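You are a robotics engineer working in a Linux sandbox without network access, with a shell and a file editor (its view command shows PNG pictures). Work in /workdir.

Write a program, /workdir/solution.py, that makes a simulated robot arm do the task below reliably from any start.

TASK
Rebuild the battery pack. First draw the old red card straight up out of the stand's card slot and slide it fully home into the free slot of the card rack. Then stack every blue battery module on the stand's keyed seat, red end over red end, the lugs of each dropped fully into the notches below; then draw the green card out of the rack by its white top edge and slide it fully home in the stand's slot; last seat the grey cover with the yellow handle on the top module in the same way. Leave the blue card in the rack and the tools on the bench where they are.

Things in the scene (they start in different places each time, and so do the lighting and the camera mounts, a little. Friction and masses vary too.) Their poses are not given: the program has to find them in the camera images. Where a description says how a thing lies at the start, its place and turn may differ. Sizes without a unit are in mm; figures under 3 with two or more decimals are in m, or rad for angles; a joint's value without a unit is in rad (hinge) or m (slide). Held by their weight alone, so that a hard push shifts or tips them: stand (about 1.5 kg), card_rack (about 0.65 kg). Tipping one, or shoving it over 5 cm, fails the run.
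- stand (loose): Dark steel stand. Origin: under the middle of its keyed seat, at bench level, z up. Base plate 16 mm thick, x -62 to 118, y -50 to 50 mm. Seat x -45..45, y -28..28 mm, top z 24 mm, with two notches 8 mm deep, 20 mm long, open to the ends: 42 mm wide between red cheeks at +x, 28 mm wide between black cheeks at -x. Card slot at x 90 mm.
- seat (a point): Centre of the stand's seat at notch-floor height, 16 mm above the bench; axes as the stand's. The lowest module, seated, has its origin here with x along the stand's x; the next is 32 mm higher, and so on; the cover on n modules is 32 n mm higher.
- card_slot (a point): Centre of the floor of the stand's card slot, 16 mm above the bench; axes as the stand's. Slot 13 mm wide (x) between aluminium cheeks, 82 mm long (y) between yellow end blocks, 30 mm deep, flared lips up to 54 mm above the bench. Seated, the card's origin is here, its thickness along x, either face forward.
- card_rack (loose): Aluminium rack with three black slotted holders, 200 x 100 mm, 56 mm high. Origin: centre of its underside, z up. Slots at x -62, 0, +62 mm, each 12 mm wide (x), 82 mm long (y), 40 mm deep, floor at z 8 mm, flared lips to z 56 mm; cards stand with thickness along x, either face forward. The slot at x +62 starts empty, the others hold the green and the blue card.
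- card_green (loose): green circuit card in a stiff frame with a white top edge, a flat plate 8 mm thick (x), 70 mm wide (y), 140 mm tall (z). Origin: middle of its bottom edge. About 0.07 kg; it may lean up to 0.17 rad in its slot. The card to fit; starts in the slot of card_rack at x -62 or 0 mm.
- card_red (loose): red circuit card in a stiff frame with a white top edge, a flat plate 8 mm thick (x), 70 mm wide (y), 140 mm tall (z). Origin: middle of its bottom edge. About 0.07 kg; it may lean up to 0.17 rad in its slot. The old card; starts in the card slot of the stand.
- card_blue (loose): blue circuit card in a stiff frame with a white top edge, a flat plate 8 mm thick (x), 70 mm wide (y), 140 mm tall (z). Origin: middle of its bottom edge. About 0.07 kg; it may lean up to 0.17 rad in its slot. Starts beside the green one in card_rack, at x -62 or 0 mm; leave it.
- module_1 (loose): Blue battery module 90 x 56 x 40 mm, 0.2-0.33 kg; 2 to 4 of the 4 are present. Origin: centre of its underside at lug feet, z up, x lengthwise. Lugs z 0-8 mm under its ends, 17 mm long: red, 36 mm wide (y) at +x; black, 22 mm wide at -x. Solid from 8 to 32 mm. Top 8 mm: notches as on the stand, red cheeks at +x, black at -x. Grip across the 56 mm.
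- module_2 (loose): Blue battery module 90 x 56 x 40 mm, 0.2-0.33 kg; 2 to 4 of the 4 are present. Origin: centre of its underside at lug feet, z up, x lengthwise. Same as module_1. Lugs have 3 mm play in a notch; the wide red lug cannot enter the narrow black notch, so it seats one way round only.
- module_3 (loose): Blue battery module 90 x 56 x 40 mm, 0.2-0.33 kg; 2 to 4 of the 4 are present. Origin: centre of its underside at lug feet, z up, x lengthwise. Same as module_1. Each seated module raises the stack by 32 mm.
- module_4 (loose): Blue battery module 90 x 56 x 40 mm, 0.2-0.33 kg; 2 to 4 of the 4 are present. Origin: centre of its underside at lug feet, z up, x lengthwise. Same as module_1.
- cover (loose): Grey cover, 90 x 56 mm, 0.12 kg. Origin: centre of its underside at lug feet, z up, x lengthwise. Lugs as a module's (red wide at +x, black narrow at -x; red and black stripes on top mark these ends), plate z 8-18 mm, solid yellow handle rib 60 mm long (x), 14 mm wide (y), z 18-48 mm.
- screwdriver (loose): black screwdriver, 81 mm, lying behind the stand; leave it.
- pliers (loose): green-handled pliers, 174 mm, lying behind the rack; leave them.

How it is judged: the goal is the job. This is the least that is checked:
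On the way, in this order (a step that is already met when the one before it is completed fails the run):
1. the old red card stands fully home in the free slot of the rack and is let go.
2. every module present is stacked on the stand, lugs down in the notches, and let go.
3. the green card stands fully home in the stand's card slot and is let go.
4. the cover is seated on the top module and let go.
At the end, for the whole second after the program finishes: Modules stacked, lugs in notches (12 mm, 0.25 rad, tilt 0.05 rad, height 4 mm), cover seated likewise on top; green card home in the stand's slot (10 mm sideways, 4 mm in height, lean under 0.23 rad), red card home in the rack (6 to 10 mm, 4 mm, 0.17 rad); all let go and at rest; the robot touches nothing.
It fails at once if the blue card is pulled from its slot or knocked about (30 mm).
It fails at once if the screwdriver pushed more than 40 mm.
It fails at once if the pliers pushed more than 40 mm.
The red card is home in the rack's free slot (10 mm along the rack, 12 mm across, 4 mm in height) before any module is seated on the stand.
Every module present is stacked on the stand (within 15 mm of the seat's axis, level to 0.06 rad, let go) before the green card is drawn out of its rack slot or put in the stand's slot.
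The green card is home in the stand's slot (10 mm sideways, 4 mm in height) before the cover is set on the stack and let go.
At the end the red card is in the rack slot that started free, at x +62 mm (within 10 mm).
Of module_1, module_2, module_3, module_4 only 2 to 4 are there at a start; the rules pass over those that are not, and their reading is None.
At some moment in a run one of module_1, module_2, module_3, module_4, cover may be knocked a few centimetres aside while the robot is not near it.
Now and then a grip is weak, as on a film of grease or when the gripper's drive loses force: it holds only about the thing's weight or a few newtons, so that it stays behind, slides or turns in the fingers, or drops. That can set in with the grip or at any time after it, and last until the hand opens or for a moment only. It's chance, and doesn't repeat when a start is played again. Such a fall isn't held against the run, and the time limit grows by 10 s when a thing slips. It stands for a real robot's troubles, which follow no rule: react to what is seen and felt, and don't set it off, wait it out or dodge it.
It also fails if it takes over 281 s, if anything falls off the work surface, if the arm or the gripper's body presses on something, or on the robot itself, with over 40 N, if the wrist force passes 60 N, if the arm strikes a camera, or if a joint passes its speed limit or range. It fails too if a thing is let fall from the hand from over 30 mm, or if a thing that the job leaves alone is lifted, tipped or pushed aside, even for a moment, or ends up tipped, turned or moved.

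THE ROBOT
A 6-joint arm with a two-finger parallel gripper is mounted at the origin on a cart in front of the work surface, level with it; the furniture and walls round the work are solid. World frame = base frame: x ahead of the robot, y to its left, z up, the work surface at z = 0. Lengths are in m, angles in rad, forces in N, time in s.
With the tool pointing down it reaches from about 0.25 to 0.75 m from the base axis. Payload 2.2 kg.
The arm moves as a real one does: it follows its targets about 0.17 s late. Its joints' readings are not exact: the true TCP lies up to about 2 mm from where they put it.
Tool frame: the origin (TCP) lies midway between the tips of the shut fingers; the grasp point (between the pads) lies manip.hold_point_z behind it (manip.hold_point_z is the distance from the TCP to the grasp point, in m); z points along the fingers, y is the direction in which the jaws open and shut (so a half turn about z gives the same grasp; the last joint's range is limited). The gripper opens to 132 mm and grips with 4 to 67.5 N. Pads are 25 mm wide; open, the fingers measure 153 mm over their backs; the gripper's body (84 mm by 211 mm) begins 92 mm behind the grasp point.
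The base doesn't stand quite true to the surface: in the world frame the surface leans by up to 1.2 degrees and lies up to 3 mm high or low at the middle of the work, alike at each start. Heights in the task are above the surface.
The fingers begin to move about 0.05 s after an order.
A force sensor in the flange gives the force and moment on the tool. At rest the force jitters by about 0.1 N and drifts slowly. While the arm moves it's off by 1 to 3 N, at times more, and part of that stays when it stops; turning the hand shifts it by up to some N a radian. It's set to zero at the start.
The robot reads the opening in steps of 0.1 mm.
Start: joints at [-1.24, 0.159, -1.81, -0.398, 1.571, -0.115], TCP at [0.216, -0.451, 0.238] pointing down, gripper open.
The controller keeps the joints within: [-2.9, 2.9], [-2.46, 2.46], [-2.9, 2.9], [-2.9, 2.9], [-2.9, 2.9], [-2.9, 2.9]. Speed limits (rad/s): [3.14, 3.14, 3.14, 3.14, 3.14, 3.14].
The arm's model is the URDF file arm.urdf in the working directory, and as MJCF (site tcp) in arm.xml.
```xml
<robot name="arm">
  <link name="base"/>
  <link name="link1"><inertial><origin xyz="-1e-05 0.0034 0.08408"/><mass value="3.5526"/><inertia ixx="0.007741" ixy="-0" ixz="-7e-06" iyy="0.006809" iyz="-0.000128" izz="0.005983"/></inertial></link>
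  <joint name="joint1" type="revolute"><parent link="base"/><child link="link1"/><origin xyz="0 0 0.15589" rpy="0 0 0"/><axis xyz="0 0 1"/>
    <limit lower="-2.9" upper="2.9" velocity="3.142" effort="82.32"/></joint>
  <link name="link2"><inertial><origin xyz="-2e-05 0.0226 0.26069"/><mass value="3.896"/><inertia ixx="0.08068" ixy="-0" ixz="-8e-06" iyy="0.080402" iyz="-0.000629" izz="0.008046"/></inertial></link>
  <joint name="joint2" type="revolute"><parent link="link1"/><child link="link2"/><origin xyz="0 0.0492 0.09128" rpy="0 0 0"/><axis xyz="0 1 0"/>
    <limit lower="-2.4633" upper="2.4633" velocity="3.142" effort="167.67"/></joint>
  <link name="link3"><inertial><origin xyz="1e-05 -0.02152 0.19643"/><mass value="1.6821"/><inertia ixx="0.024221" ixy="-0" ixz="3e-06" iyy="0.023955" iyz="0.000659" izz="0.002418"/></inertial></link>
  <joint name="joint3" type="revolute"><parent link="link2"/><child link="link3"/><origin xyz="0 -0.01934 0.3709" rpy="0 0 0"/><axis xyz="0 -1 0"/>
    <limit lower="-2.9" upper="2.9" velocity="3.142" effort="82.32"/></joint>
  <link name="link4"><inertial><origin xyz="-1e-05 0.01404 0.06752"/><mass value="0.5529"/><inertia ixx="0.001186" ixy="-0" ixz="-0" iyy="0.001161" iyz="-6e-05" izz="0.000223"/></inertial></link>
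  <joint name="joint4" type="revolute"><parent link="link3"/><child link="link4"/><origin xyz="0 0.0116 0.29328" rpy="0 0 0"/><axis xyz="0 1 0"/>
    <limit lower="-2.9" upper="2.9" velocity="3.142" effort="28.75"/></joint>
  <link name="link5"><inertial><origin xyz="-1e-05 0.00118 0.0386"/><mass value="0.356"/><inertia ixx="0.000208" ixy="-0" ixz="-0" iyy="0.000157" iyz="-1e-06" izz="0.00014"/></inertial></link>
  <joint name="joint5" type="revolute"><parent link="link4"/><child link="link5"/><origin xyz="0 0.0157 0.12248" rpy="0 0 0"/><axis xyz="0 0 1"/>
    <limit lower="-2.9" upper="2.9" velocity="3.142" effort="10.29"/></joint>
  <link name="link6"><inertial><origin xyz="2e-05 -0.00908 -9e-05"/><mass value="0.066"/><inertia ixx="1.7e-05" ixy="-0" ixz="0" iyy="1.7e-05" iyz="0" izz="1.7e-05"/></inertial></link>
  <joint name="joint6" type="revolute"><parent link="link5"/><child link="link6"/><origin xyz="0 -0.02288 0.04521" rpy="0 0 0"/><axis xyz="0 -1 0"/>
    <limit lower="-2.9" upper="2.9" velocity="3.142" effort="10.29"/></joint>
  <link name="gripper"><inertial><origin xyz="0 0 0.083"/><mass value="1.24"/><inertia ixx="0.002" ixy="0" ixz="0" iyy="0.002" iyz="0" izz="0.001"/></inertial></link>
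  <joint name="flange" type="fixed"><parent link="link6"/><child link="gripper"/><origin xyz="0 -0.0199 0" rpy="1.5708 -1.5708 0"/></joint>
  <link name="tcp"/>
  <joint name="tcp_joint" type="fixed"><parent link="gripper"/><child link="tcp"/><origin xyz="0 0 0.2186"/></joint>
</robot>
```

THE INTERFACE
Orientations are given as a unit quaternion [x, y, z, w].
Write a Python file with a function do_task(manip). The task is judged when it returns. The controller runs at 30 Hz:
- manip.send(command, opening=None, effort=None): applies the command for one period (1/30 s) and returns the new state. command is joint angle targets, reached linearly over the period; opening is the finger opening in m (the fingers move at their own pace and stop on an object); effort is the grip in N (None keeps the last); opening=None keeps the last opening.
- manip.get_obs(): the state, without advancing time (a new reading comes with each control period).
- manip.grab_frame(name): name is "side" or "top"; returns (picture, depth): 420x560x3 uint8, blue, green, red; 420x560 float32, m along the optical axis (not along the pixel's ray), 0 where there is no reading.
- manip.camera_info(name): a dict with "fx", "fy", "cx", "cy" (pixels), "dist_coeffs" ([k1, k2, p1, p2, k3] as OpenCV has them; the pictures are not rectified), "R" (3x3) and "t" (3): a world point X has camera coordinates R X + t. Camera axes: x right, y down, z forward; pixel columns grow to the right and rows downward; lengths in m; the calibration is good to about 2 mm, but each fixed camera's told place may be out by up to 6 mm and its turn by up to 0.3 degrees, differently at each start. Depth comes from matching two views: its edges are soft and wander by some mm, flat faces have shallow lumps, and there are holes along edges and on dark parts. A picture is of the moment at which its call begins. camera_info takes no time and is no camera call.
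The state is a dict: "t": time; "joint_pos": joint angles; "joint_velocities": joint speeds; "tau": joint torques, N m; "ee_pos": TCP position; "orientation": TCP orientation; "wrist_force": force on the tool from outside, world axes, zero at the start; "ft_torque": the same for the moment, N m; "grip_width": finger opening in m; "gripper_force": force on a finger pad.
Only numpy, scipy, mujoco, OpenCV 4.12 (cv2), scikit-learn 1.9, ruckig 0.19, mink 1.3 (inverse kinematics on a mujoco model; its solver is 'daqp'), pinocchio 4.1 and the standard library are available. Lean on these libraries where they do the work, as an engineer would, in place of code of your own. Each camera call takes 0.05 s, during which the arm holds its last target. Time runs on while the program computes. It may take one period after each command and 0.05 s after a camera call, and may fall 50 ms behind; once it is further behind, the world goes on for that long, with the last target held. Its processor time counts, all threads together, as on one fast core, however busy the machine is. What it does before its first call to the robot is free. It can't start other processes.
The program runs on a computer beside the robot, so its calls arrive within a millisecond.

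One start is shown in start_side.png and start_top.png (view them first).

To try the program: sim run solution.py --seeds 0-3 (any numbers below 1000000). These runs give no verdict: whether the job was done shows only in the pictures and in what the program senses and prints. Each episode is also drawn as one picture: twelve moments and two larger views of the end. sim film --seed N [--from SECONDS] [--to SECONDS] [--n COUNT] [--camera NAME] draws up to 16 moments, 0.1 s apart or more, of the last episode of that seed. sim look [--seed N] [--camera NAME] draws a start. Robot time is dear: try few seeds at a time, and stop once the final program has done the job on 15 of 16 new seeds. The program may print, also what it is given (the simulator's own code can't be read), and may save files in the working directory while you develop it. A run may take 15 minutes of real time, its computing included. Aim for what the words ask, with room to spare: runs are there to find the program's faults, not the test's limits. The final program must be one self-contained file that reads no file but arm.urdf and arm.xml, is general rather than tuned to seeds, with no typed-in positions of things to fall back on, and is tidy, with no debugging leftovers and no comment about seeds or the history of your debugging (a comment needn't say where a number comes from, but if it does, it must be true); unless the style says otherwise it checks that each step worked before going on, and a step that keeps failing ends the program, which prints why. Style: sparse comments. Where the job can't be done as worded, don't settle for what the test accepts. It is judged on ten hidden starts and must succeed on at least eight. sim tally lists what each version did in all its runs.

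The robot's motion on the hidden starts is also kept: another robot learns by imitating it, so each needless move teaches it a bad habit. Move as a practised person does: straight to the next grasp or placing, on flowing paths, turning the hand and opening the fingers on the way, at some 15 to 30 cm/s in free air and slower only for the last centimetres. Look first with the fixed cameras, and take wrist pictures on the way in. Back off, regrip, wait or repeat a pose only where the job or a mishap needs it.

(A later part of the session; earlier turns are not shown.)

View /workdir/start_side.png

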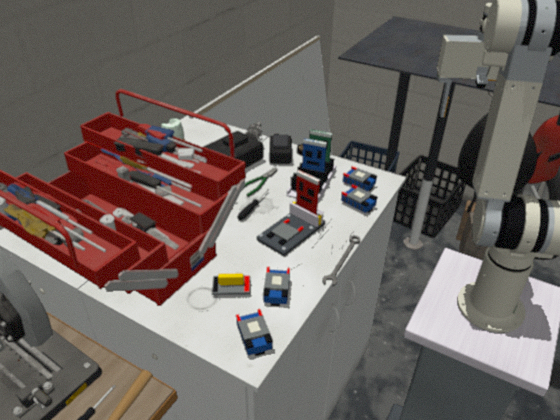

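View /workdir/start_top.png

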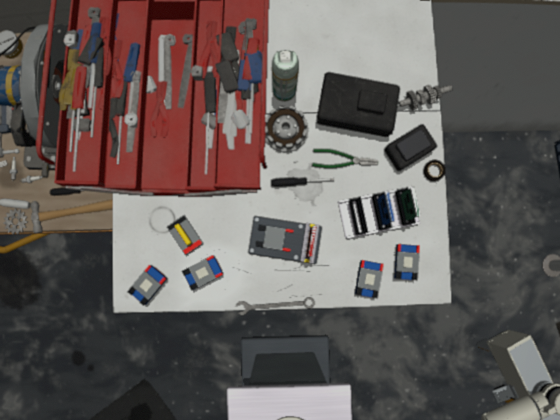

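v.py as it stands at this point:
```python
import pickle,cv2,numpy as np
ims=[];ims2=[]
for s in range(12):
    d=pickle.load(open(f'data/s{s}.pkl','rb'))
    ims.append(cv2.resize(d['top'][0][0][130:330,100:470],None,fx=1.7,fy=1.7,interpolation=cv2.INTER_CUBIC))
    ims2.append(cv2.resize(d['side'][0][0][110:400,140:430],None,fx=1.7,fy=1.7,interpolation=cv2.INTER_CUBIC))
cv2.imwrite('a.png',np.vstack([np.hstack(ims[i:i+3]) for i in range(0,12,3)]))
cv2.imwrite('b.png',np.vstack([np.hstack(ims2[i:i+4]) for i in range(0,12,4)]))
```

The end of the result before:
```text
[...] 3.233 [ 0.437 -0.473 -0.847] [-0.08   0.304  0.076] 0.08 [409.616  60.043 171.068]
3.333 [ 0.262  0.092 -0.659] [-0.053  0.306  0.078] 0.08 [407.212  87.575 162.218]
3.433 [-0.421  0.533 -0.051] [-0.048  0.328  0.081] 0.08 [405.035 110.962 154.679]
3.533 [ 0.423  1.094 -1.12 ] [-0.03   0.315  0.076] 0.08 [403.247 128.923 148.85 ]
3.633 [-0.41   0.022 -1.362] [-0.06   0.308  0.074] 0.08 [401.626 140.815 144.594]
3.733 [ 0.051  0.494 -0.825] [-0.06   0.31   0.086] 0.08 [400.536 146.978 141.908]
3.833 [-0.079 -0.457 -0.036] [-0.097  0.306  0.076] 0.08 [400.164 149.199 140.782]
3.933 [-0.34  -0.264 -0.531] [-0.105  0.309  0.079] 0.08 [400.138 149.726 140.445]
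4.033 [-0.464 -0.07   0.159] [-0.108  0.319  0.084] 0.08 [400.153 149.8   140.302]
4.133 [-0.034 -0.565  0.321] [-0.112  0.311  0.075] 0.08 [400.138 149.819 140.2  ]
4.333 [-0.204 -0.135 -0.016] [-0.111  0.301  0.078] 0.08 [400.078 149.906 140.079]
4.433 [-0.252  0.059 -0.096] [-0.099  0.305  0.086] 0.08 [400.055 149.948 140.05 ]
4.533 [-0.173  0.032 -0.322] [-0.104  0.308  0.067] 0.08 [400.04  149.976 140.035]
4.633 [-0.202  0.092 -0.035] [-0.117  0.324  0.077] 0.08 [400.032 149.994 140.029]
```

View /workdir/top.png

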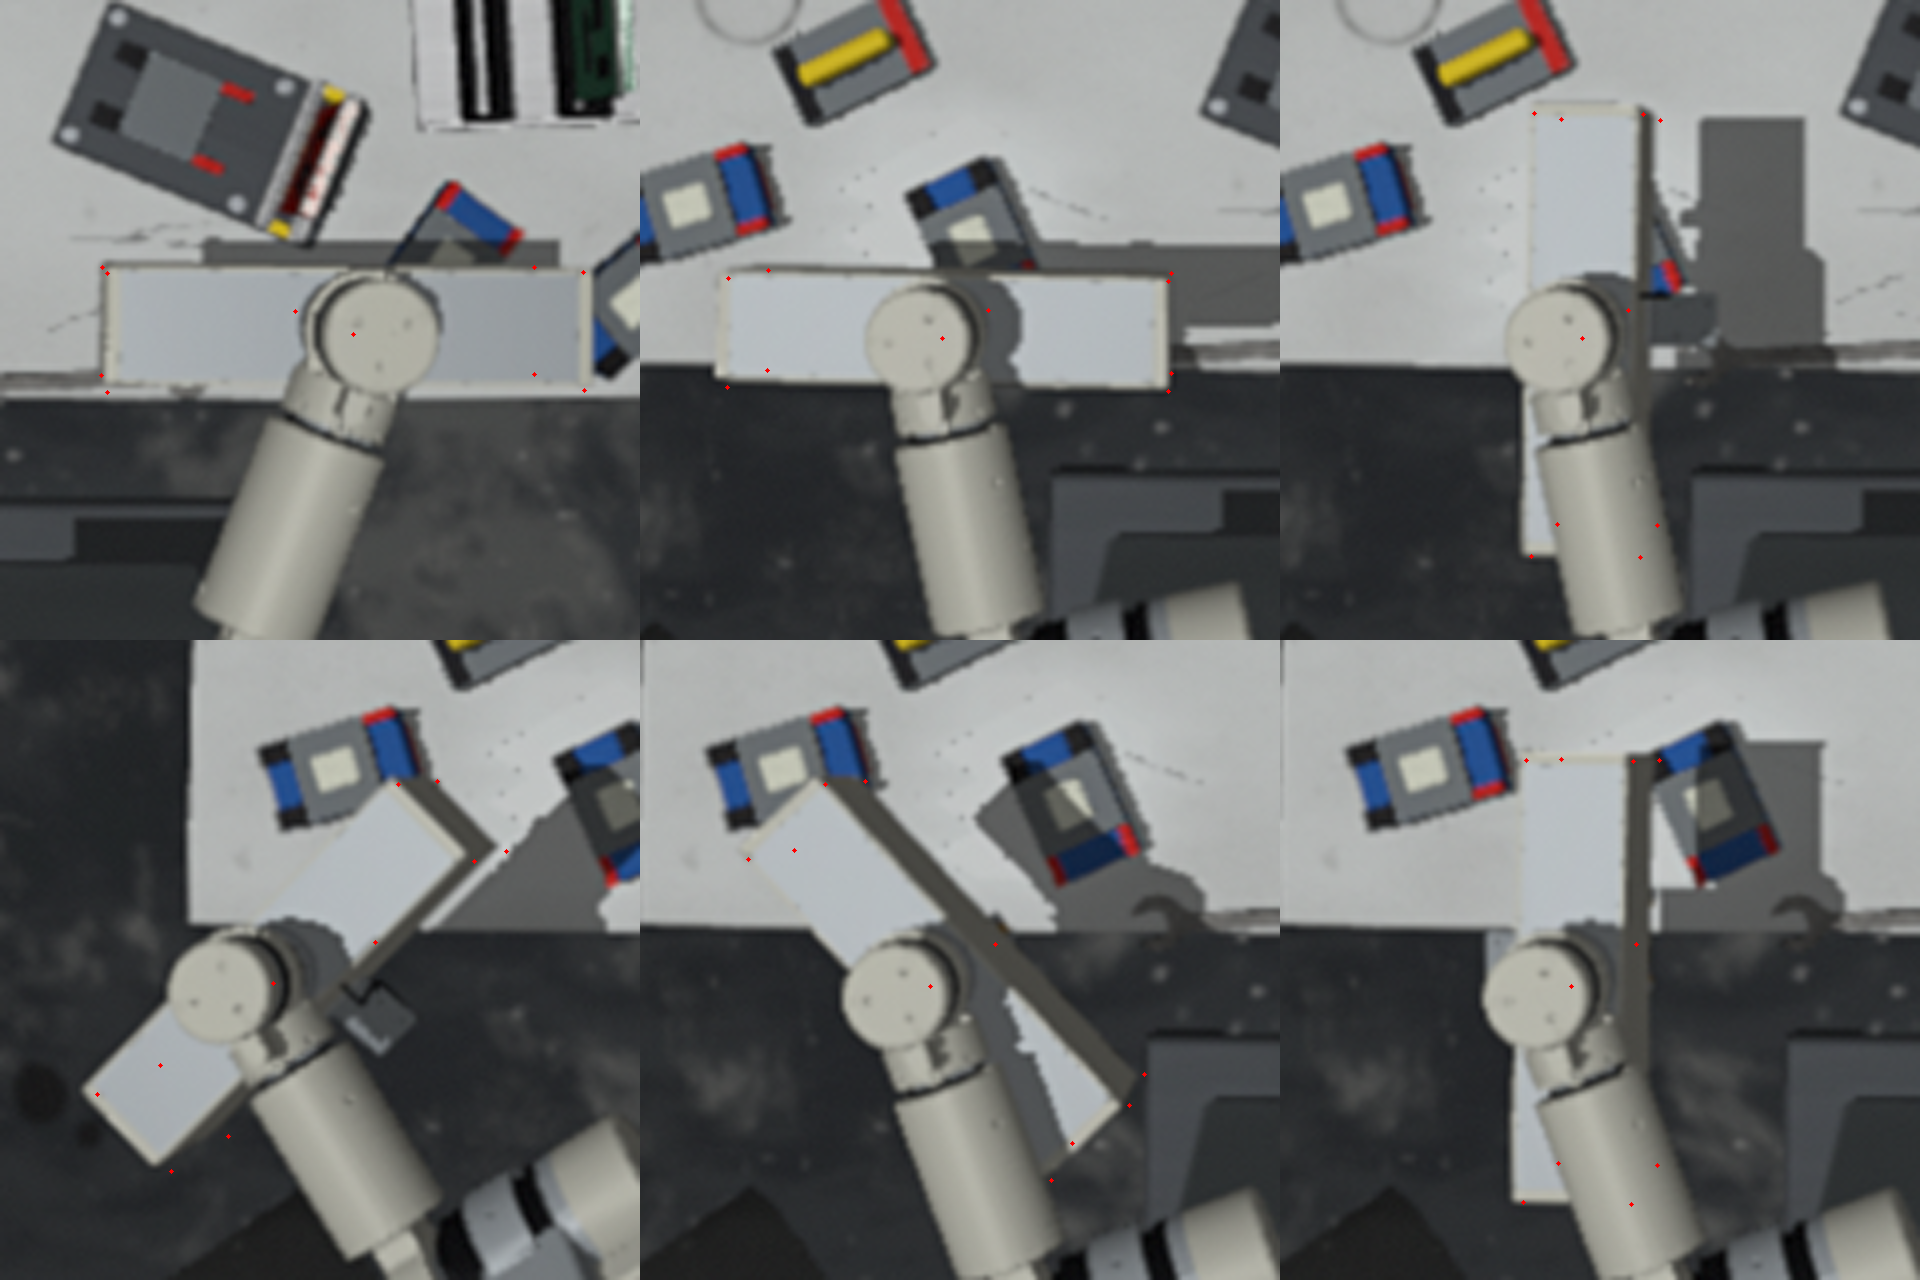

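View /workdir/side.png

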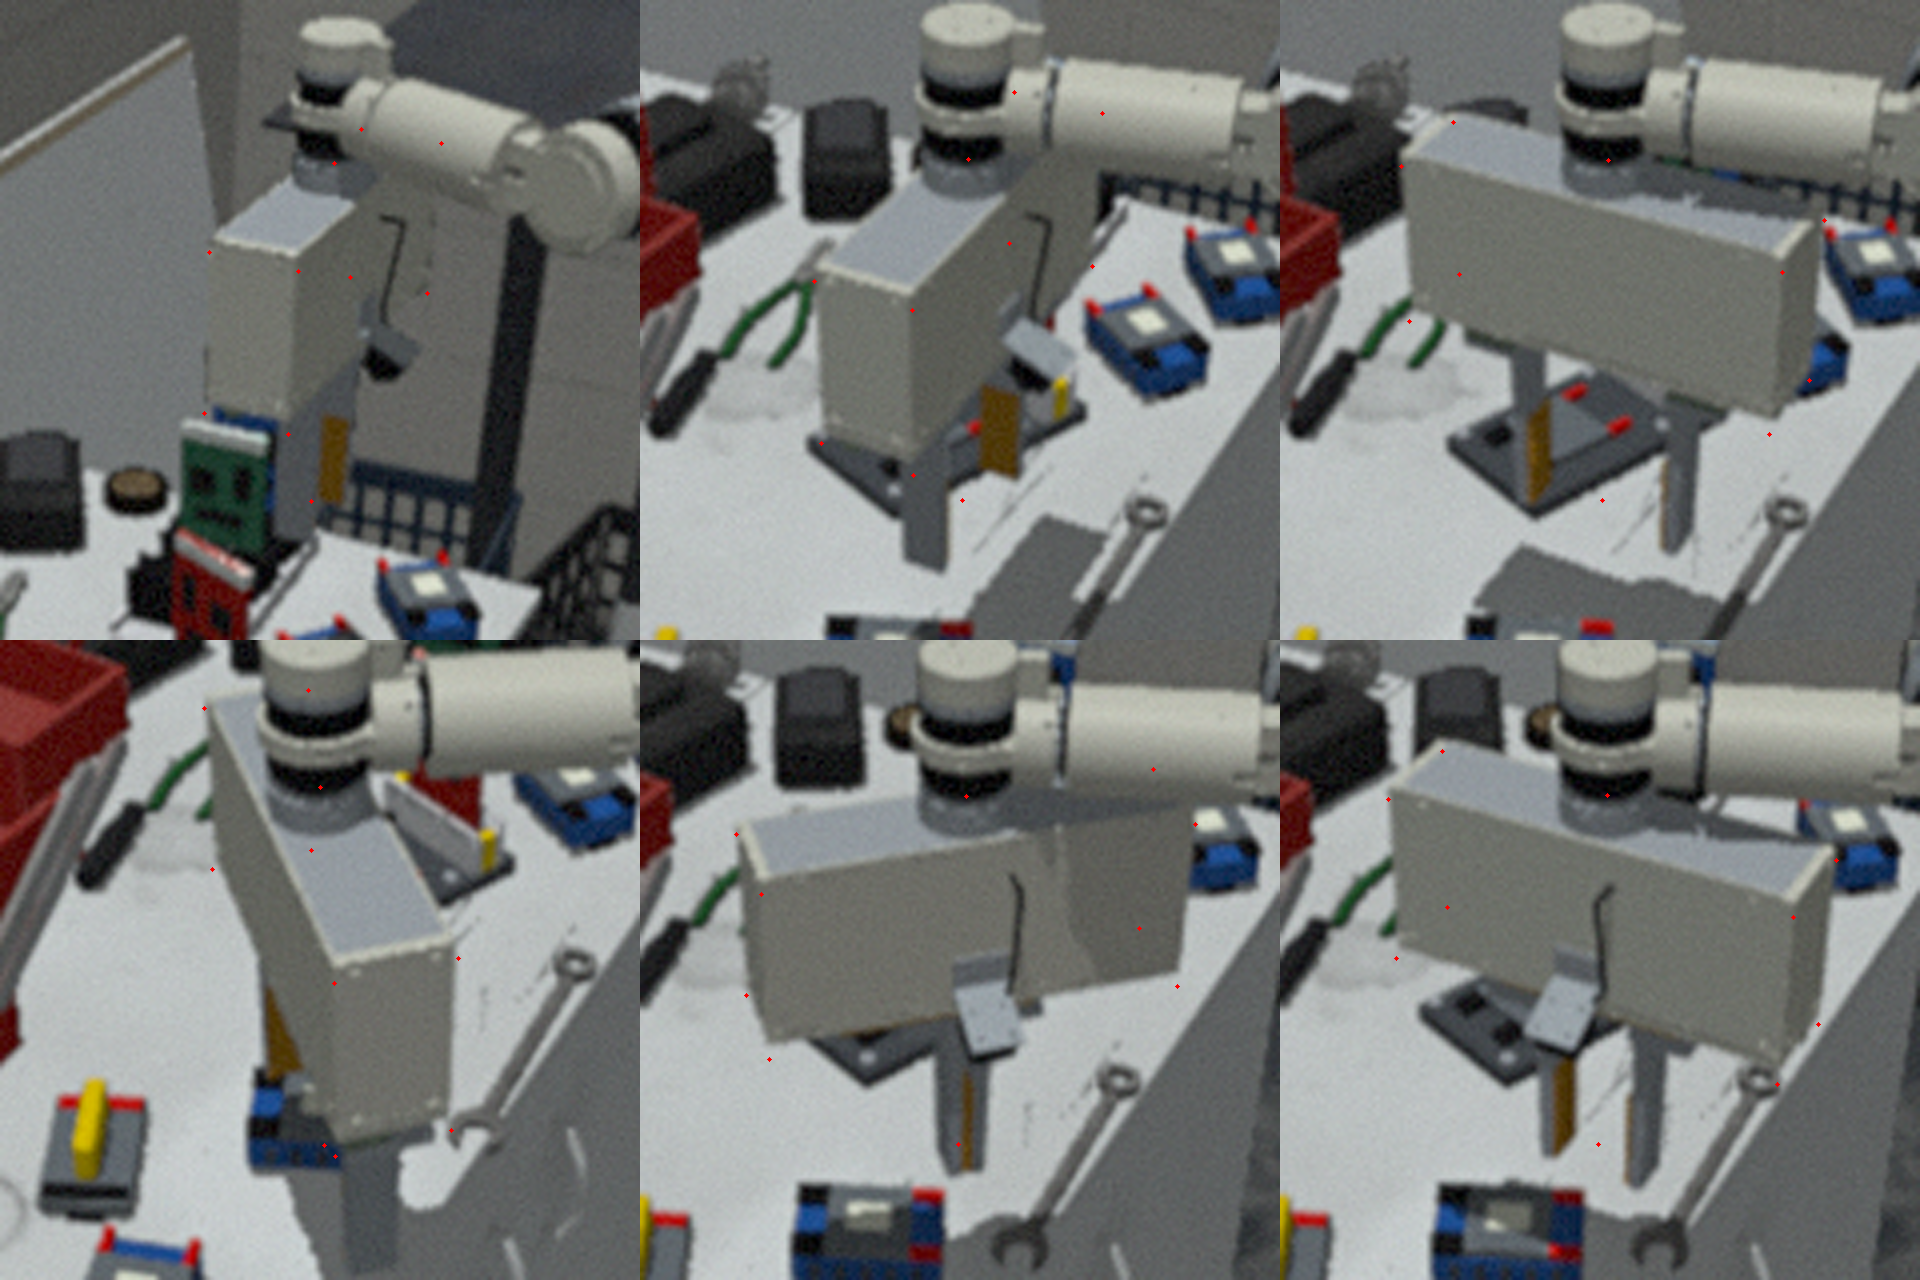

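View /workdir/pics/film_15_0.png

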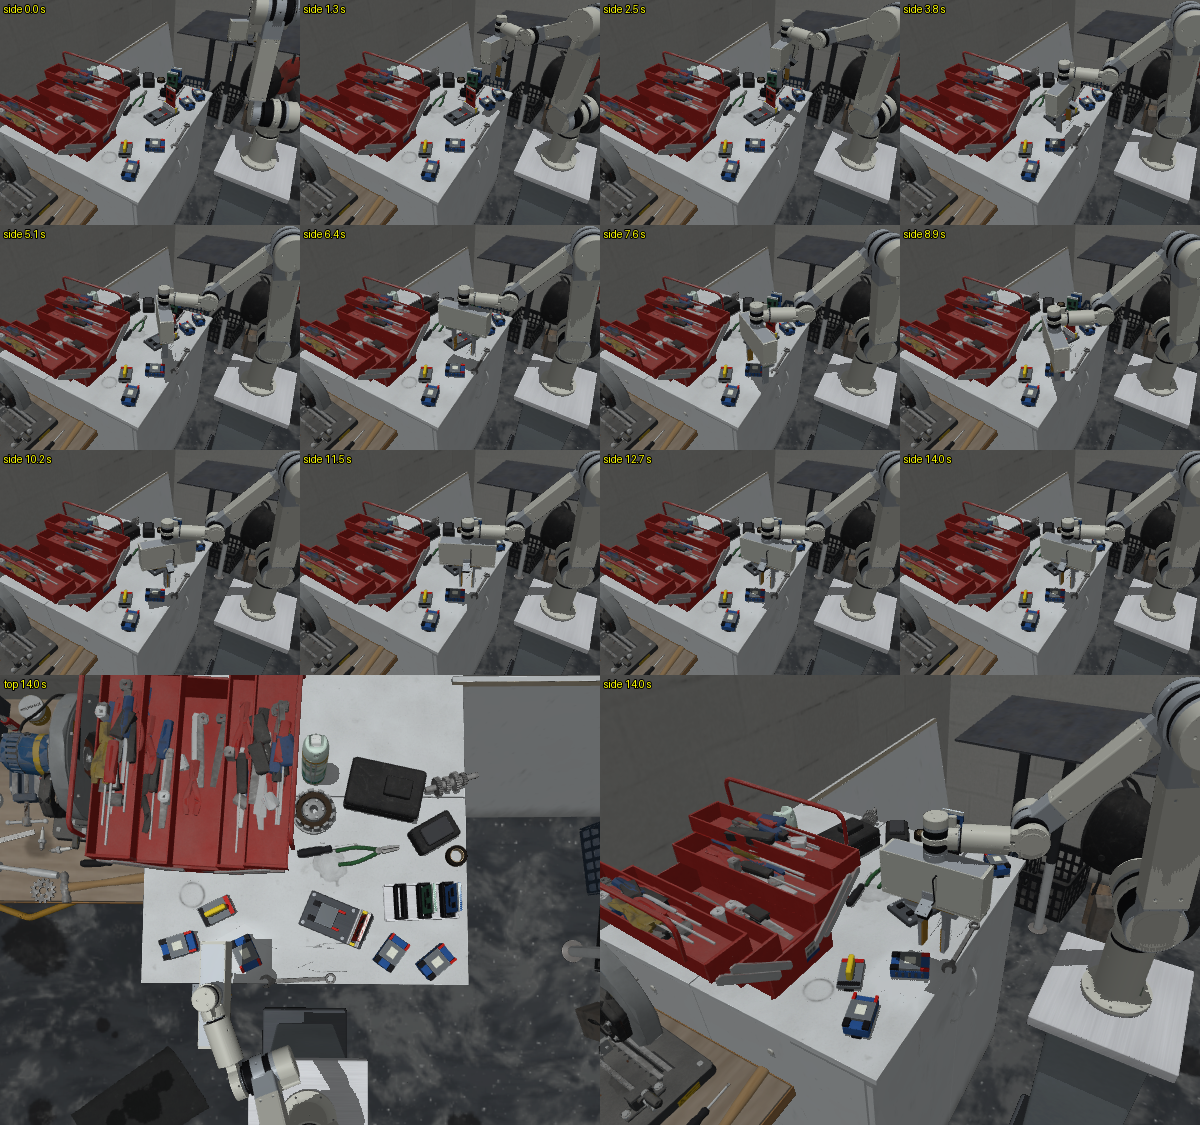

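```bash
mkdir -p /workdir/src; cd /workdir; cat > src/a_geom.py <<'E'
"""Rebuild the battery pack.

Things are found by fitting box models to the pictures of the two fixed cameras. The cameras
are calibrated on the hand as it works, and every placing ends on a felt contact.
"""
import os
import time
from collections import deque
from itertools import product

import cv2
import mujoco
import numpy as np
from scipy.optimize import least_squares
from scipy.spatial.transform import Rotation

cv2.setNumThreads(1)

MM = 1e-3
DT = 1 / 30


class Failure(Exception):
    """A step that cannot be done."""


# ---------------------------------------------------------------- poses

def rot(vector):
    return cv2.Rodrigues(np.asarray(vector, float))[0]


def rotvec(R):
    return Rotation.from_matrix(R).as_rotvec()


def pose(p=(0, 0, 0), R=None):
    T = np.eye(4)
    T[:3, 3] = p
    if R is not None:
        T[:3, :3] = R
    return T


def shift(x=0.0, y=0.0, z=0.0):
    return pose((x, y, z))


def turn(x=0.0, y=0.0, z=0.0):
    return pose(R=rot((x, y, z)))


def inv(T):
    return pose(-T[:3, :3].T @ T[:3, 3], T[:3, :3].T)


def apply(T, points):
    return np.asarray(points) @ T[:3, :3].T + T[:3, 3]


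def yaw_of(T):
    return np.arctan2(T[1, 0], T[0, 0])


def wrap(angle):
    return (angle + np.pi) % (2 * np.pi) - np.pi


def unit(v):
    return v / np.linalg.norm(v)


# ---------------------------------------------------------------- box models

BLUE, RED, GREEN, YELLOW = (140, 75, 35), (35, 35, 175), (70, 115, 45), (35, 175, 200)
BLACK, STEEL, GREY, LIGHT = (30, 30, 30), (80, 74, 70), (118, 113, 108), (185, 180, 178)
WHITE, CREAM, IVORY, AMBER = (215, 215, 215), (185, 205, 205), (175, 190, 190), (20, 110, 160)
CORNERS = np.array(list(product((0, 1), repeat=3)), bool)


class Model:
    """Boxes given as (x0, x1, y0, y1, z0, z1, colour) in mm."""

    def __init__(self, boxes, centre=(0, 0, 0)):
        spans = np.array([b[:6] for b in boxes], float).reshape(-1, 3, 2) * MM
        self.lo, self.hi = spans.min(2), spans.max(2)
        palette = sorted({b[6] for b in boxes})
        self.palette = np.array(palette, np.float32)
        self.paint = [palette.index(b[6]) for b in boxes]
        self.corners = np.where(CORNERS, self.hi[:, None], self.lo[:, None])
        self.centre = np.array(centre) * MM


def pair(x0, x1, y0, y1, z0, z1, colour):
    return [(x0, x1, y0, y1, z0, z1, colour), (x0, x1, -y1, -y0, z0, z1, colour)]


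def notches(z):
    return ([(-25, 25, -28, 28, z, z + 8, GREY)] + pair(25, 45, 21, 28, z, z + 8, RED)
            + pair(-45, -25, 14, 28, z, z + 8, BLACK))


def card_model(colour):
    return Model([(-4, 4, -35, 35, 0, 130, colour), (-4, 4, -35, 35, 130, 140, WHITE)], (0, 0, 110))


def holder(x):
    return ([(x + s * 6, x + s * 12, -45, 45, 8, 48, BLACK) for s in (-1, 1)]
            + [(x + s * 9, x + s * 15, -45, 45, 48, 56, BLACK) for s in (-1, 1)]
            + pair(x - 6, x + 6, 41, 45, 8, 48, BLACK))


def hand_model(opening):
    y = opening / MM / 2
    return Model([(-25, 25, -105.5, 105.5, -204, -104, IVORY), (-23, 23, -101, 101, -204.5, -204, LIGHT)]
                 + pair(-12.5, 12.5, y + 2, y + 11, -104, 0, GREY)
                 + pair(-12.5, 12.5, y, y + 2, -55, 0, AMBER), (0, 0, -150))


LUGS = [(28, 45, -18, 18, 0, 8, RED), (-45, -28, -11, 11, 0, 8, BLACK)]
MODULE = Model([(-45, 45, -28, 28, 8, 32, BLUE), (-14, 14, -12, 12, 40, 40.4, CREAM)]
               + notches(32) + LUGS, (0, 0, 36))
COVER = Model([(-45, 45, -28, 28, 8, 18, GREY), (-30, 30, -7, 7, 18, 48, YELLOW),
               (33, 45, -28, 28, 18, 18.5, RED), (-45, -33, -28, 28, 18, 18.5, BLACK)] + LUGS, (0, 0, 24))
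STAND = Model([(-62, 118, -50, 50, 0, 16, STEEL)] + notches(16)
              + pair(83.5, 96.5, 41, 49, 16, 50, YELLOW)
              + [(90 + s * 6.5, 90 + s * 12.5, -49, 49, 16, 46, LIGHT) for s in (-1, 1)]
              + [(90 + s * 10, 90 + s * 16, -49, 49, 46, 54, LIGHT) for s in (-1, 1)], (10, 0, 18))
RACK = Model([(-100, 100, -50, 50, 0, 8, LIGHT)] + holder(-62) + holder(0) + holder(62), (0, 0, 40))
CARDS = {"red": card_model(RED), "green": card_model(GREEN), "blue": card_model(BLUE)}
E
cat > src/b_vision.py <<'E'


# ---------------------------------------------------------------- cameras and model fitting

SUBPIXELS = np.array([(-0.375, -0.125), (0.125, -0.375), (0.375, 0.125), (-0.125, 0.375)])


class Camera:
    def __init__(self, info):
        self.K = np.array([[info["fx"], 0, info["cx"]], [0, info["fy"], info["cy"]], [0, 0, 1]])
        self.dist = np.asarray(info["dist_coeffs"], float)
        self.told = inv(pose(info["t"], info["R"]))
        self.T = self.told.copy()
        self.size = (560, 420)
        u, v = np.meshgrid(np.arange(0, 561, 20.0), np.arange(0, 421, 20.0))
        nodes = cv2.undistortPoints(np.dstack([u, v]).reshape(-1, 1, 2), self.K, self.dist)
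        pinhole = (np.dstack([u, v]) - self.K[:2, 2]) / np.diag(self.K)[:2]
        bend = (nodes.reshape(*u.shape, 2) - pinhole).astype(np.float32)
        u, v = np.meshgrid(np.arange(560, dtype=np.float32), np.arange(420, dtype=np.float32))
        self.rays = ((np.dstack([u, v]) - self.K[:2, 2]) / np.diag(self.K)[:2]
                     + cv2.remap(bend, u / 20, v / 20, cv2.INTER_LINEAR)).astype(np.float32)

    def pixels(self, points):
        c = apply(inv(self.T), points)
        n = np.clip(c[..., :2] / np.maximum(c[..., 2:], 0.05), -0.9, 0.9)
        r2 = (n ** 2).sum(-1, keepdims=True)
        return n * (1 + r2 * (self.dist[0] + r2 * self.dist[1])) * np.diag(self.K)[:2] + self.K[:2, 2]

    def window(self, points, margin):
        uv = self.pixels(points).reshape(-1, 2)
        lo = np.clip(np.floor(uv.min(0)) - margin, 0, self.size).astype(int)
        hi = np.clip(np.ceil(uv.max(0)) + margin + 1, 0, self.size).astype(int)
        return np.s_[lo[1]:hi[1], lo[0]:hi[0]]

    def cast(self, window, bodies, fine=True):
        """Face label (0 for none) and depth of the bodies at each sample of the window's pixels."""
        offsets = (SUBPIXELS / self.K[0, 0] if fine else np.zeros((1, 2))).astype(np.float32)
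        u, v = (self.rays[window][None, ..., k] + offsets[:, k, None, None] for k in (0, 1))
        label = np.zeros(u.shape, np.int16)
        depth = np.full(u.shape, 9, np.float32)
        start = window[1].start, window[0].start
        for model, T in bodies:
            uv = self.pixels(apply(T, model.corners)) - start
            first = np.maximum(uv.min(1) - 1, 0).astype(int)
            last = np.clip(uv.max(1) + 3, 0, u.shape[:0:-1]).astype(int)
            shown = np.flatnonzero((last > first).all(1))
            if not len(shown):
                continue
            eye = (inv(T) @ self.T).astype(np.float32)
            slope = [1 / (eye[k, 0] * u + eye[k, 1] * v + eye[k, 2] + np.float32(1e-9)) for k in range(3)]
            lo, hi = (model.lo - eye[:3, 3]).astype(np.float32), (model.hi - eye[:3, 3]).astype(np.float32)
            for i in shown:
                w = np.s_[:, first[i, 1]:last[i, 1], first[i, 0]:last[i, 0]]
                a = [lo[i, k] * slope[k][w] for k in range(3)]
                b = [hi[i, k] * slope[k][w] for k in range(3)]
                x, y, z = map(np.minimum, a, b)
                near = np.maximum(np.maximum(x, y), z)
                far = np.minimum.reduce([*map(np.maximum, a, b), depth[w]])
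                hit = near < far
                np.copyto(depth[w], near, where=hit)
                np.copyto(label[w], 1 + 3 * model.paint[i] + np.where(near == z, 2, near == y), where=hit,
                          casting="unsafe")
        return label, depth


def blur(image, sigma):
    return cv2.GaussianBlur(image, (0, 0), sigma, borderType=cv2.BORDER_REPLICATE)


def grow(mask, pixels):
    kernel = cv2.getStructuringElement(cv2.MORPH_ELLIPSE, (2 * pixels + 1,) * 2)
    return cv2.dilate(mask.astype(np.uint8), kernel) > 0


def gradients(image):
    return (cv2.Sobel(image, cv2.CV_32F, 1, 0, scale=0.125, borderType=cv2.BORDER_REPLICATE),
            cv2.Sobel(image, cv2.CV_32F, 0, 1, scale=0.125, borderType=cv2.BORDER_REPLICATE))


def edge_field(image):
    """Edge direction as a doubled angle, with a strength that levels off."""
    gx, gy = gradients(image)
    xx, yy, xy = (gx * gx).sum(2), (gy * gy).sum(2), (gx * gy).sum(2)
    return np.dstack([xx - yy, 2 * xy]) / (xx + yy + 100)[..., None]


def vivid(colours):
    """Colours with their brightness played down, so that shadows count for less than hue."""
    colours = np.asarray(colours, np.float32)
    return colours - 0.65 * colours.mean(-1, keepdims=True)


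def face_colours(model, T):
    shade = 0.6 + 0.4 * np.abs(T[2, :3])
    faces = (model.palette[:, None] * shade[:, None]).reshape(-1, 3)
    return np.vstack([np.zeros(3), faces]).astype(np.float32)


class Patch:
    """The part of one picture round a model, less what other bodies hide."""

    def __init__(self, camera, picture, model, T, others, margin):
        self.camera, self.model = camera, model
        self.window = camera.window(apply(T, model.corners), margin + 7)
        self.image = picture[self.window].astype(np.float32)
        self.seen = 0.0
        if min(self.image.shape[:2]) < 2 * margin + 12:
            return
        label, depth = camera.cast(self.window, [(model, T)], fine=False)
        front = camera.cast(self.window, others, fine=False)[1][0]
        body = label[0] > 0
        around = cv2.erode(depth[0], np.ones((13, 13), np.uint8))
        self.clear = ~grow(front < np.where(body, depth[0], np.where(around < 9, around, 0)) - 2 * MM, 2)
        self.body = body
        self.plain = face_colours(model, T)[label[0]]
        self.seen = (body & self.clear).sum() / max(body.sum(), 1)

    def offset(self, reach):
        """Shift in pixels, up to reach, that lays the model's edges best on the picture's."""
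        drawn = np.where(self.body[..., None], self.plain, np.float32(255))
        wanted = edge_field(blur(drawn, 0.8)) * self.clear[..., None]
        found = cv2.copyMakeBorder(edge_field(self.image), *[reach] * 4, cv2.BORDER_CONSTANT)
        score = cv2.matchTemplate(found, wanted.astype(np.float32), cv2.TM_CCORR)
        return np.array(cv2.minMaxLoc(score)[3]) - reach

    def equations(self, T, soft):
        """Normal equations for a twist of the model about its centre, in its own axes."""
        camera, model = self.camera, self.model
        label, depth = camera.cast(self.window, [(model, T)])
        cover = (label > 0).mean(0, dtype=np.float32)
        outside = (~grow(cover > 0, 2 if soft else 1)).astype(np.float32)
        ground = blur(self.image * outside[..., None], 1.6) / (blur(outside, 1.6)[..., None] + 1e-6)
        faces = np.flatnonzero(np.bincount(label.ravel())[1:]) + 1
        sigma = np.hypot(0.6, soft)
        image = blur(self.image, soft) if soft else self.image
        used = grow(cover > 0, 2) & self.clear
        if used.sum() < 30 or not len(faces):
            return np.zeros((6, 6)), np.zeros(6)
        shares = np.dstack([(label == f).mean(0, dtype=np.float32) for f in faces])
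        shares = blur(shares, sigma).reshape(*cover.shape, -1)
        rest = blur(ground * (1 - cover)[..., None], sigma)
        A, plain = shares[used], face_colours(model, T)[faces]
        colours = np.linalg.solve(A.T @ A + 0.05 * np.eye(len(faces)), A.T @ (image - rest)[used] + 0.05 * plain)
        drawn = rest + shares @ np.clip(colours, 0, 255).astype(np.float32)
        gx, gy = (g[used] for g in gradients(drawn))
        error = (image - drawn)[used]
        nearest = depth.min(0)
        nearest = np.minimum(nearest, cv2.erode(nearest, np.ones((5, 5), np.uint8)) + 5 * MM)[used, None]
        ray = np.c_[camera.rays[self.window][used], np.ones(len(nearest))]
        eye = inv(T) @ camera.T
        lever = apply(eye, ray * nearest) - model.centre
        rows = []
        for k in (0, 1):
            along = (np.eye(3)[k] - ray[:, k:k + 1] * (0, 0, 1)) @ eye[:3, :3].T * camera.K[0, 0] / nearest
            rows.append(np.c_[along, np.cross(lever, along)])
        xx, yy, xy = (gx * gx).sum(1), (gy * gy).sum(1), (gx * gy).sum(1)
        noise = 60 + 0.12 * (xx + yy)
        weight = 1 / (noise + (error ** 2).sum(1) / (4 if soft else 1.5))
        ju, jv = rows
        mixed = ju.T @ (jv * (weight * xy)[:, None])
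        H = ju.T @ (ju * (weight * xx)[:, None]) + jv.T @ (jv * (weight * yy)[:, None]) + mixed + mixed.T
        g = -ju.T @ (weight * (gx * error).sum(1)) - jv.T @ (weight * (gy * error).sum(1))
        return H / 10, g / 10

    def likeness(self, T):
        """Correlation between the model's own colours and the picture."""
        label = self.camera.cast(self.window, [(self.model, T)])[0]
        inside = (label > 0).all(0) & self.clear
        if inside.sum() < 20:
            return 0.0
        drawn = blur(face_colours(self.model, T)[label].mean(0), 0.6)
        a, b = vivid(drawn[inside]), vivid(self.image[inside])
        a, b = a - a.mean(), b - b.mean()
        return float((a * b).sum() / np.sqrt((a * a).sum() * (b * b).sum() + 1e-6))


def twisted(T, model, twist):
    return T @ pose(model.centre + twist[:3], rot(twist[3:])) @ pose(-model.centre)


def fit(patches, T, freedom, tick=lambda: None, schedule=(1.5, 1.5, 0.8, 0, 0, 0)):
    """Best pose near T. Each row of freedom is a twist as large as the doubt in its direction."""
    model, basis = patches[0].model, np.asarray(freedom, float).T
    x = np.zeros(basis.shape[1])
    for soft in schedule:
        H, g = np.eye(len(x)), -x
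        for patch in patches:
            Hp, gp = patch.equations(twisted(T, model, basis @ x), soft)
            H, g = H + basis.T @ Hp @ basis, g + basis.T @ gp
            tick()
        x = x + np.linalg.solve(H, g)
    return twisted(T, model, basis @ x)
E
cat > src/c_tmp.py <<'E'

GRID=4*MM
AREA=((0.2,0.8),(-0.56,0.56))
def cloud(cam,depth):
    return apply(cam.T,np.dstack([cam.rays*depth[...,None],depth]))
def table_plane(cam,depth):
    P=cloud(cam,depth)[::3,::3][depth[::3,::3]>0]
    P=P[(P[:,0]>.25)&(P[:,0]<.75)&(abs(P[:,1])<.45)&(abs(P[:,2])<.03)]
    A=np.c_[P[:,:2],np.ones(len(P))]; c=np.array([0,0,np.median(P[:,2])])
    for lim in (.012,.008,.006,.005,.005):
        k=abs(A@c-P[:,2])<lim; c=np.linalg.lstsq(A[k],P[k,2],rcond=None)[0]
    return c
def bench_of(c):
    n=unit(np.array([-c[0],-c[1],1])); return pose((0,0,c[2]),rot(np.cross((0,0,1),n)))
def plan(cam,img,bench,z,step=GRID):
    y,x=np.meshgrid(np.arange(*AREA[1],step),np.arange(*AREA[0],step))
    uv=cam.pixels(apply(bench,np.dstack([x,y,x*0+z]))).astype(np.float32)
    return cv2.remap(img,uv,None,cv2.INTER_LINEAR)
def template(model,R=np.eye(3),step=5*MM):
    c=model.corners@R.T; lo,hi=c.min(1),c.max(1); floor=lo[:,2].min()
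    g=[np.arange(lo[:,k].min()+step/2,hi[:,k].max(),step) for k in(0,1)]
    P=np.array(list(product(*g)))
    top=np.where(((P[:,None]>=lo[:,:2])&(P[:,None]<=hi[:,:2])).all(2),hi[:,2]-floor,-1)
    k=top.max(1)>0
    return P[k],top.max(1)[k],model.palette[np.array(model.paint)[top.argmax(1)[k]]]
def detect(cam,img,hgt,bench,model,z,band,step=5*MM):
    P,h,col=template(model,step=step)
    F=vivid(plan(cam,blur(img.astype(np.float32),.8),bench,z)); Hh=plan(cam,hgt,bench,z)
    t=vivid(col); t-=t.mean(0); t/=np.linalg.norm(t)
    Hs=blur(Hh,2); cand=np.argwhere((Hs>band[0])&(Hs<band[1])&(np.indices(Hs.shape).sum(0)%2==0))
    print(len(cand),len(P),end=' ')
    pad=40;Fp=np.pad(F,((pad,pad),(pad,pad),(0,0)));W=Fp.shape[1];Fp=Fp.reshape(-1,3)
    best=np.full(len(cand),-1.);ang=np.zeros(len(cand))
    for a in np.arange(0,2*np.pi,np.pi/18):
        o=np.rint(P@rot((0,0,a))[:2,:2].T/GRID).astype(int)@(W,1)
        v=Fp[((cand+pad)@(W,1))[:,None]+o]; v-=v.mean(1,keepdims=True); v=v.reshape(len(cand),-1)
        s=v@t.ravel()/np.sqrt((v*v).sum(1)+len(P)*30); k=s>best; best[k]=s[k];ang[k]=a
    out=[]
    while best.max()>.3 and len(out)<6:
        i=best.argmax(); out.append((best[i],bench@shift(*(cand[i]*GRID+(AREA[0][0],AREA[1][0])))@turn(z=ang[i])))
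        best[np.linalg.norm(cand-cand[i],axis=1)<12]=-1
    return out
E
cat src/a_geom.py src/b_vision.py src/c_tmp.py > tmpv.py; cat > t1.py <<'E'
from tmpv import *
import pickle
res={}
for s in range(12):
    d=pickle.load(open(f'data/s{s}.pkl','rb'))
    cam=Camera(d['top_info']);img,dep=d['top'][0]
    c=table_plane(cam,dep); c2=table_plane(Camera(d['side_info']),d['side'][0][1]);bench=bench_of(c)
    print(s,np.degrees(c[:2]).round(2),round((c@(.45,0,1))*1e3,1),np.degrees(c2[:2]).round(2),round((c2@(.45,0,1))*1e3,1))
    h=apply(inv(bench),cloud(cam,dep))[...,2].astype(np.float32);ok=(dep>0).astype(np.float32)
    h=blur(h*ok,1)/(blur(ok,1)+1e-6)
    res[s]={'bench':bench}
    for name,m,z,band,st in(('mod',MODULE,.038,(.03,.05),.006),('cov',COVER,.025,(.022,.05),.006),('stand',STAND,.02,(.019,.03),.007),('rack',RACK,.04,(.04,.14),.009)):
        t=time.process_time();o=detect(cam,img,h,bench,m,z,band,st);t=time.process_time()-t
        r=[];res[s][name]=[]
        for sc,T in o[:5 if name=='mod' else 2]:
            t2=time.process_time()
            p=Patch(cam,img,m,T,[],3);T2=fit([p],T,[[.005,0,0,0,0,0],[0,.005,0,0,0,0],[0,0,0,0,0,.1]]);t2=time.process_time()-t2
            r.append('%.2f/%.2f(%.0f,%.0f)'%(sc,p.likeness(T2),T2[0,3]*1e3,T2[1,3]*1e3));res[s][name].append((sc,T2))
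        print(name,round(t,2),round(t2,3),*r)
pickle.dump(res,open('data/res.pkl','wb'))
E
OMP_NUM_THREADS=1 python t1.py
```

```text
0 [ 1.02 -0.2 ] 3.1 [ 0.31 -0.22] -9.1
869 135 mod 0.26 0.024 0.82/0.96(441,-216) 0.82/0.96(458,347) 0.82/0.97(438,169) 0.79/0.95(417,-334) 0.35/-0.24(779,357)
1413 135 cov 0.41 0.021 0.83/0.93(551,249) 0.34/0.40(784,14)
781 364 stand 0.58 0.048 0.67/0.82(538,-45)
1612 242 rack 0.77 0.04 0.53/0.89(579,-302) 0.39/0.71(582,-364)
1 [0.81 0.08] 5.1 [ 0.64 -0.49] 1.9
781 135 mod 0.21 0.014 0.87/0.95(562,252) 0.82/0.95(462,-258) 0.80/0.96(431,155) 0.35/-0.22(772,260) 0.34/-0.25(777,364)
1319 135 cov 0.31 0.016 0.83/0.92(423,319) 0.38/0.43(777,22)
777 364 stand 0.56 0.047 0.58/0.75(532,8) 0.35/0.20(777,-296)
1588 242 rack 0.73 0.038 0.50/0.81(591,-297) 0.36/0.61(589,-360)
2 [ 0.73 -0.  ] 3.7 [ 1.16 -0.01] -7.4
712 135 mod 0.2 0.02 0.84/0.96(450,-249) 0.82/0.94(528,289) 0.81/0.93(438,354) 0.40/0.32(594,-320) 0.37/0.44(559,-383)
1257 135 cov 0.36 0.019 0.78/0.91(439,192) 0.35/0.29(529,-6)
810 364 stand 0.61 0.043 0.60/0.78(531,-7)
1544 242 rack 0.75 0.036 0.47/0.82(585,-287) 0.33/0.49(569,-347)
3 [ 0.44 -0.36] 1.5 [ 1.03 -0.75] 3.3
677 135 mod 0.23 0.024 0.85/0.95(441,-354) 0.81/0.95(461,287) 0.37/0.35(563,-245) 0.34/-0.24(782,354) 0.33/-0.22(777,245)
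1091 135 cov 0.37 0.02 0.81/0.91(421,-196) 0.35/0.37(774,20)
643 364 stand 0.57 0.05 0.56/0.79(460,-0) 0.30/0.20(795,-319)
1487 242 rack 0.86 0.044 0.56/0.87(590,-219) 0.41/0.53(575,-276)
4 [ 0.6  -0.06] -4.1 [ 0.66 -0.14] -6.4
754 135 mod 0.25 0.022 0.86/0.96(422,174) 0.83/0.95(381,-364) 0.78/0.95(439,-222) 0.38/0.37(590,-270) 0.33/-0.23(774,359)
1299 135 cov 0.39 0.014 0.85/0.92(407,365) 0.37/0.38(778,15)
768 364 stand 0.5 0.036 0.60/0.74(531,51) 0.31/0.20(790,-316)
1583 242 rack 0.54 0.035 0.53/0.87(575,-235) 0.39/0.50(618,-244)
5 [ 0.89 -0.15] 0.1 [ 0.89 -0.12] -4.6
720 135 mod 0.15 0.021 0.85/0.94(416,-233) 0.84/0.94(459,294) 0.39/0.41(598,-325) 0.38/0.45(605,-396) 0.34/-0.21(771,252)
1128 135 cov 0.21 0.011 0.94/0.93(470,140) 0.35/0.39(779,14)
651 364 stand 0.32 0.025 0.50/0.69(485,-21)
1570 242 rack 0.52 0.026 0.54/0.84(595,-287) 0.35/0.33(637,-300)
6 [ 0.92 -0.25] 4.4 [ 1.05 -0.15] 0.3
765 135 mod 0.18 0.017 0.91/0.96(383,208) 0.90/0.95(459,363) 0.88/0.96(428,-115) 0.85/0.95(491,258) 0.36/0.31(600,-277)
1333 135 cov 0.31 0.015 0.78/0.96(423,-255) 0.34/0.15(383,208)
813 364 stand 0.49 0.036 0.47/0.75(538,62) 0.30/0.20(778,-294)
1560 242 rack 0.51 0.025 0.56/0.87(621,-249) 0.37/0.49(607,-308)
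7 [ 0.98 -0.14] 2.0 [ 0.78 -0.4 ] -2.3
814 135 mod 0.17 0.018 0.87/0.96(506,212) 0.82/0.96(470,-191) 0.81/0.95(457,347) 0.78/0.94(439,-346) 0.36/-0.24(777,357)
1403 135 cov 0.28 0.012 0.81/0.92(401,221) 0.35/0.20(489,32)
816 364 stand 0.4 0.033 0.56/0.80(489,30) 0.30/0.19(798,-315)
1512 242 rack 0.48 0.023 0.53/0.89(603,-196) 0.36/0.48(639,-194)
8 [ 0.77 -0.04] 4.0 [ 0.83 -0.43] 2.9
749 135 mod 0.14 0.013 0.83/0.93(443,-348) 0.82/0.93(414,290) 0.80/0.93(556,278) 0.39/0.38(601,-258) 0.34/-0.24(778,355)
1248 135 cov 0.23 0.01 0.81/0.93(467,189) 0.33/0.42(779,12)
719 364 stand 0.37 0.027 0.45/0.71(496,62)
1565 242 rack 0.65 0.024 0.54/0.87(580,-224) 0.40/0.60(615,-228)
9 [ 0.82 -0.21] 0.7 [ 0.58 -0.03] -11.2
665 135 mod 0.12 0.013 0.86/0.95(460,346) 0.83/0.94(441,-310) 0.40/0.46(625,-399) 0.38/0.43(557,-401) 0.34/-0.21(775,254)
1127 135 cov 0.21 0.019 0.86/0.93(418,-155) 0.33/0.26(491,38)
663 364 stand 0.34 0.034 0.47/0.76(489,39) 0.31/0.22(803,-303)
1520 242 rack 0.49 0.033 0.52/0.86(576,-298) 0.33/0.60(586,-360)
10 [0.91 0.17] -10.3 [ 0.89 -0.06] -2.8
770 135 mod 0.18 0.022 0.85/0.96(417,359) 0.84/0.96(431,-233) 0.81/0.97(534,252) 0.35/0.39(647,-404) 0.34/-0.25(772,260)
1206 135 cov 0.34 0.021 0.90/0.95(463,123) 0.32/0.46(682,547)
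689 364 stand 0.48 0.043 0.44/0.78(563,-2)
1557 242 rack 0.75 0.034 0.47/0.83(595,-307) 0.41/0.65(602,-370)
11 [ 0.58 -0.28] -6.1 [ 0.76 -0.37] 2.3
823 135 mod 0.22 0.024 0.87/0.96(464,246) 0.85/0.95(420,-310) 0.82/0.92(439,-186) 0.37/-0.23(777,357) 0.35/-0.20(777,257)
1344 135 cov 0.37 0.02 0.74/0.92(430,354) 0.41/0.43(777,15)
781 364 stand 0.55 0.057 0.68/0.72(523,-18) 0.33/0.29(779,-310)
1648 242 rack 0.64 0.025 0.49/0.83(605,-304)
```

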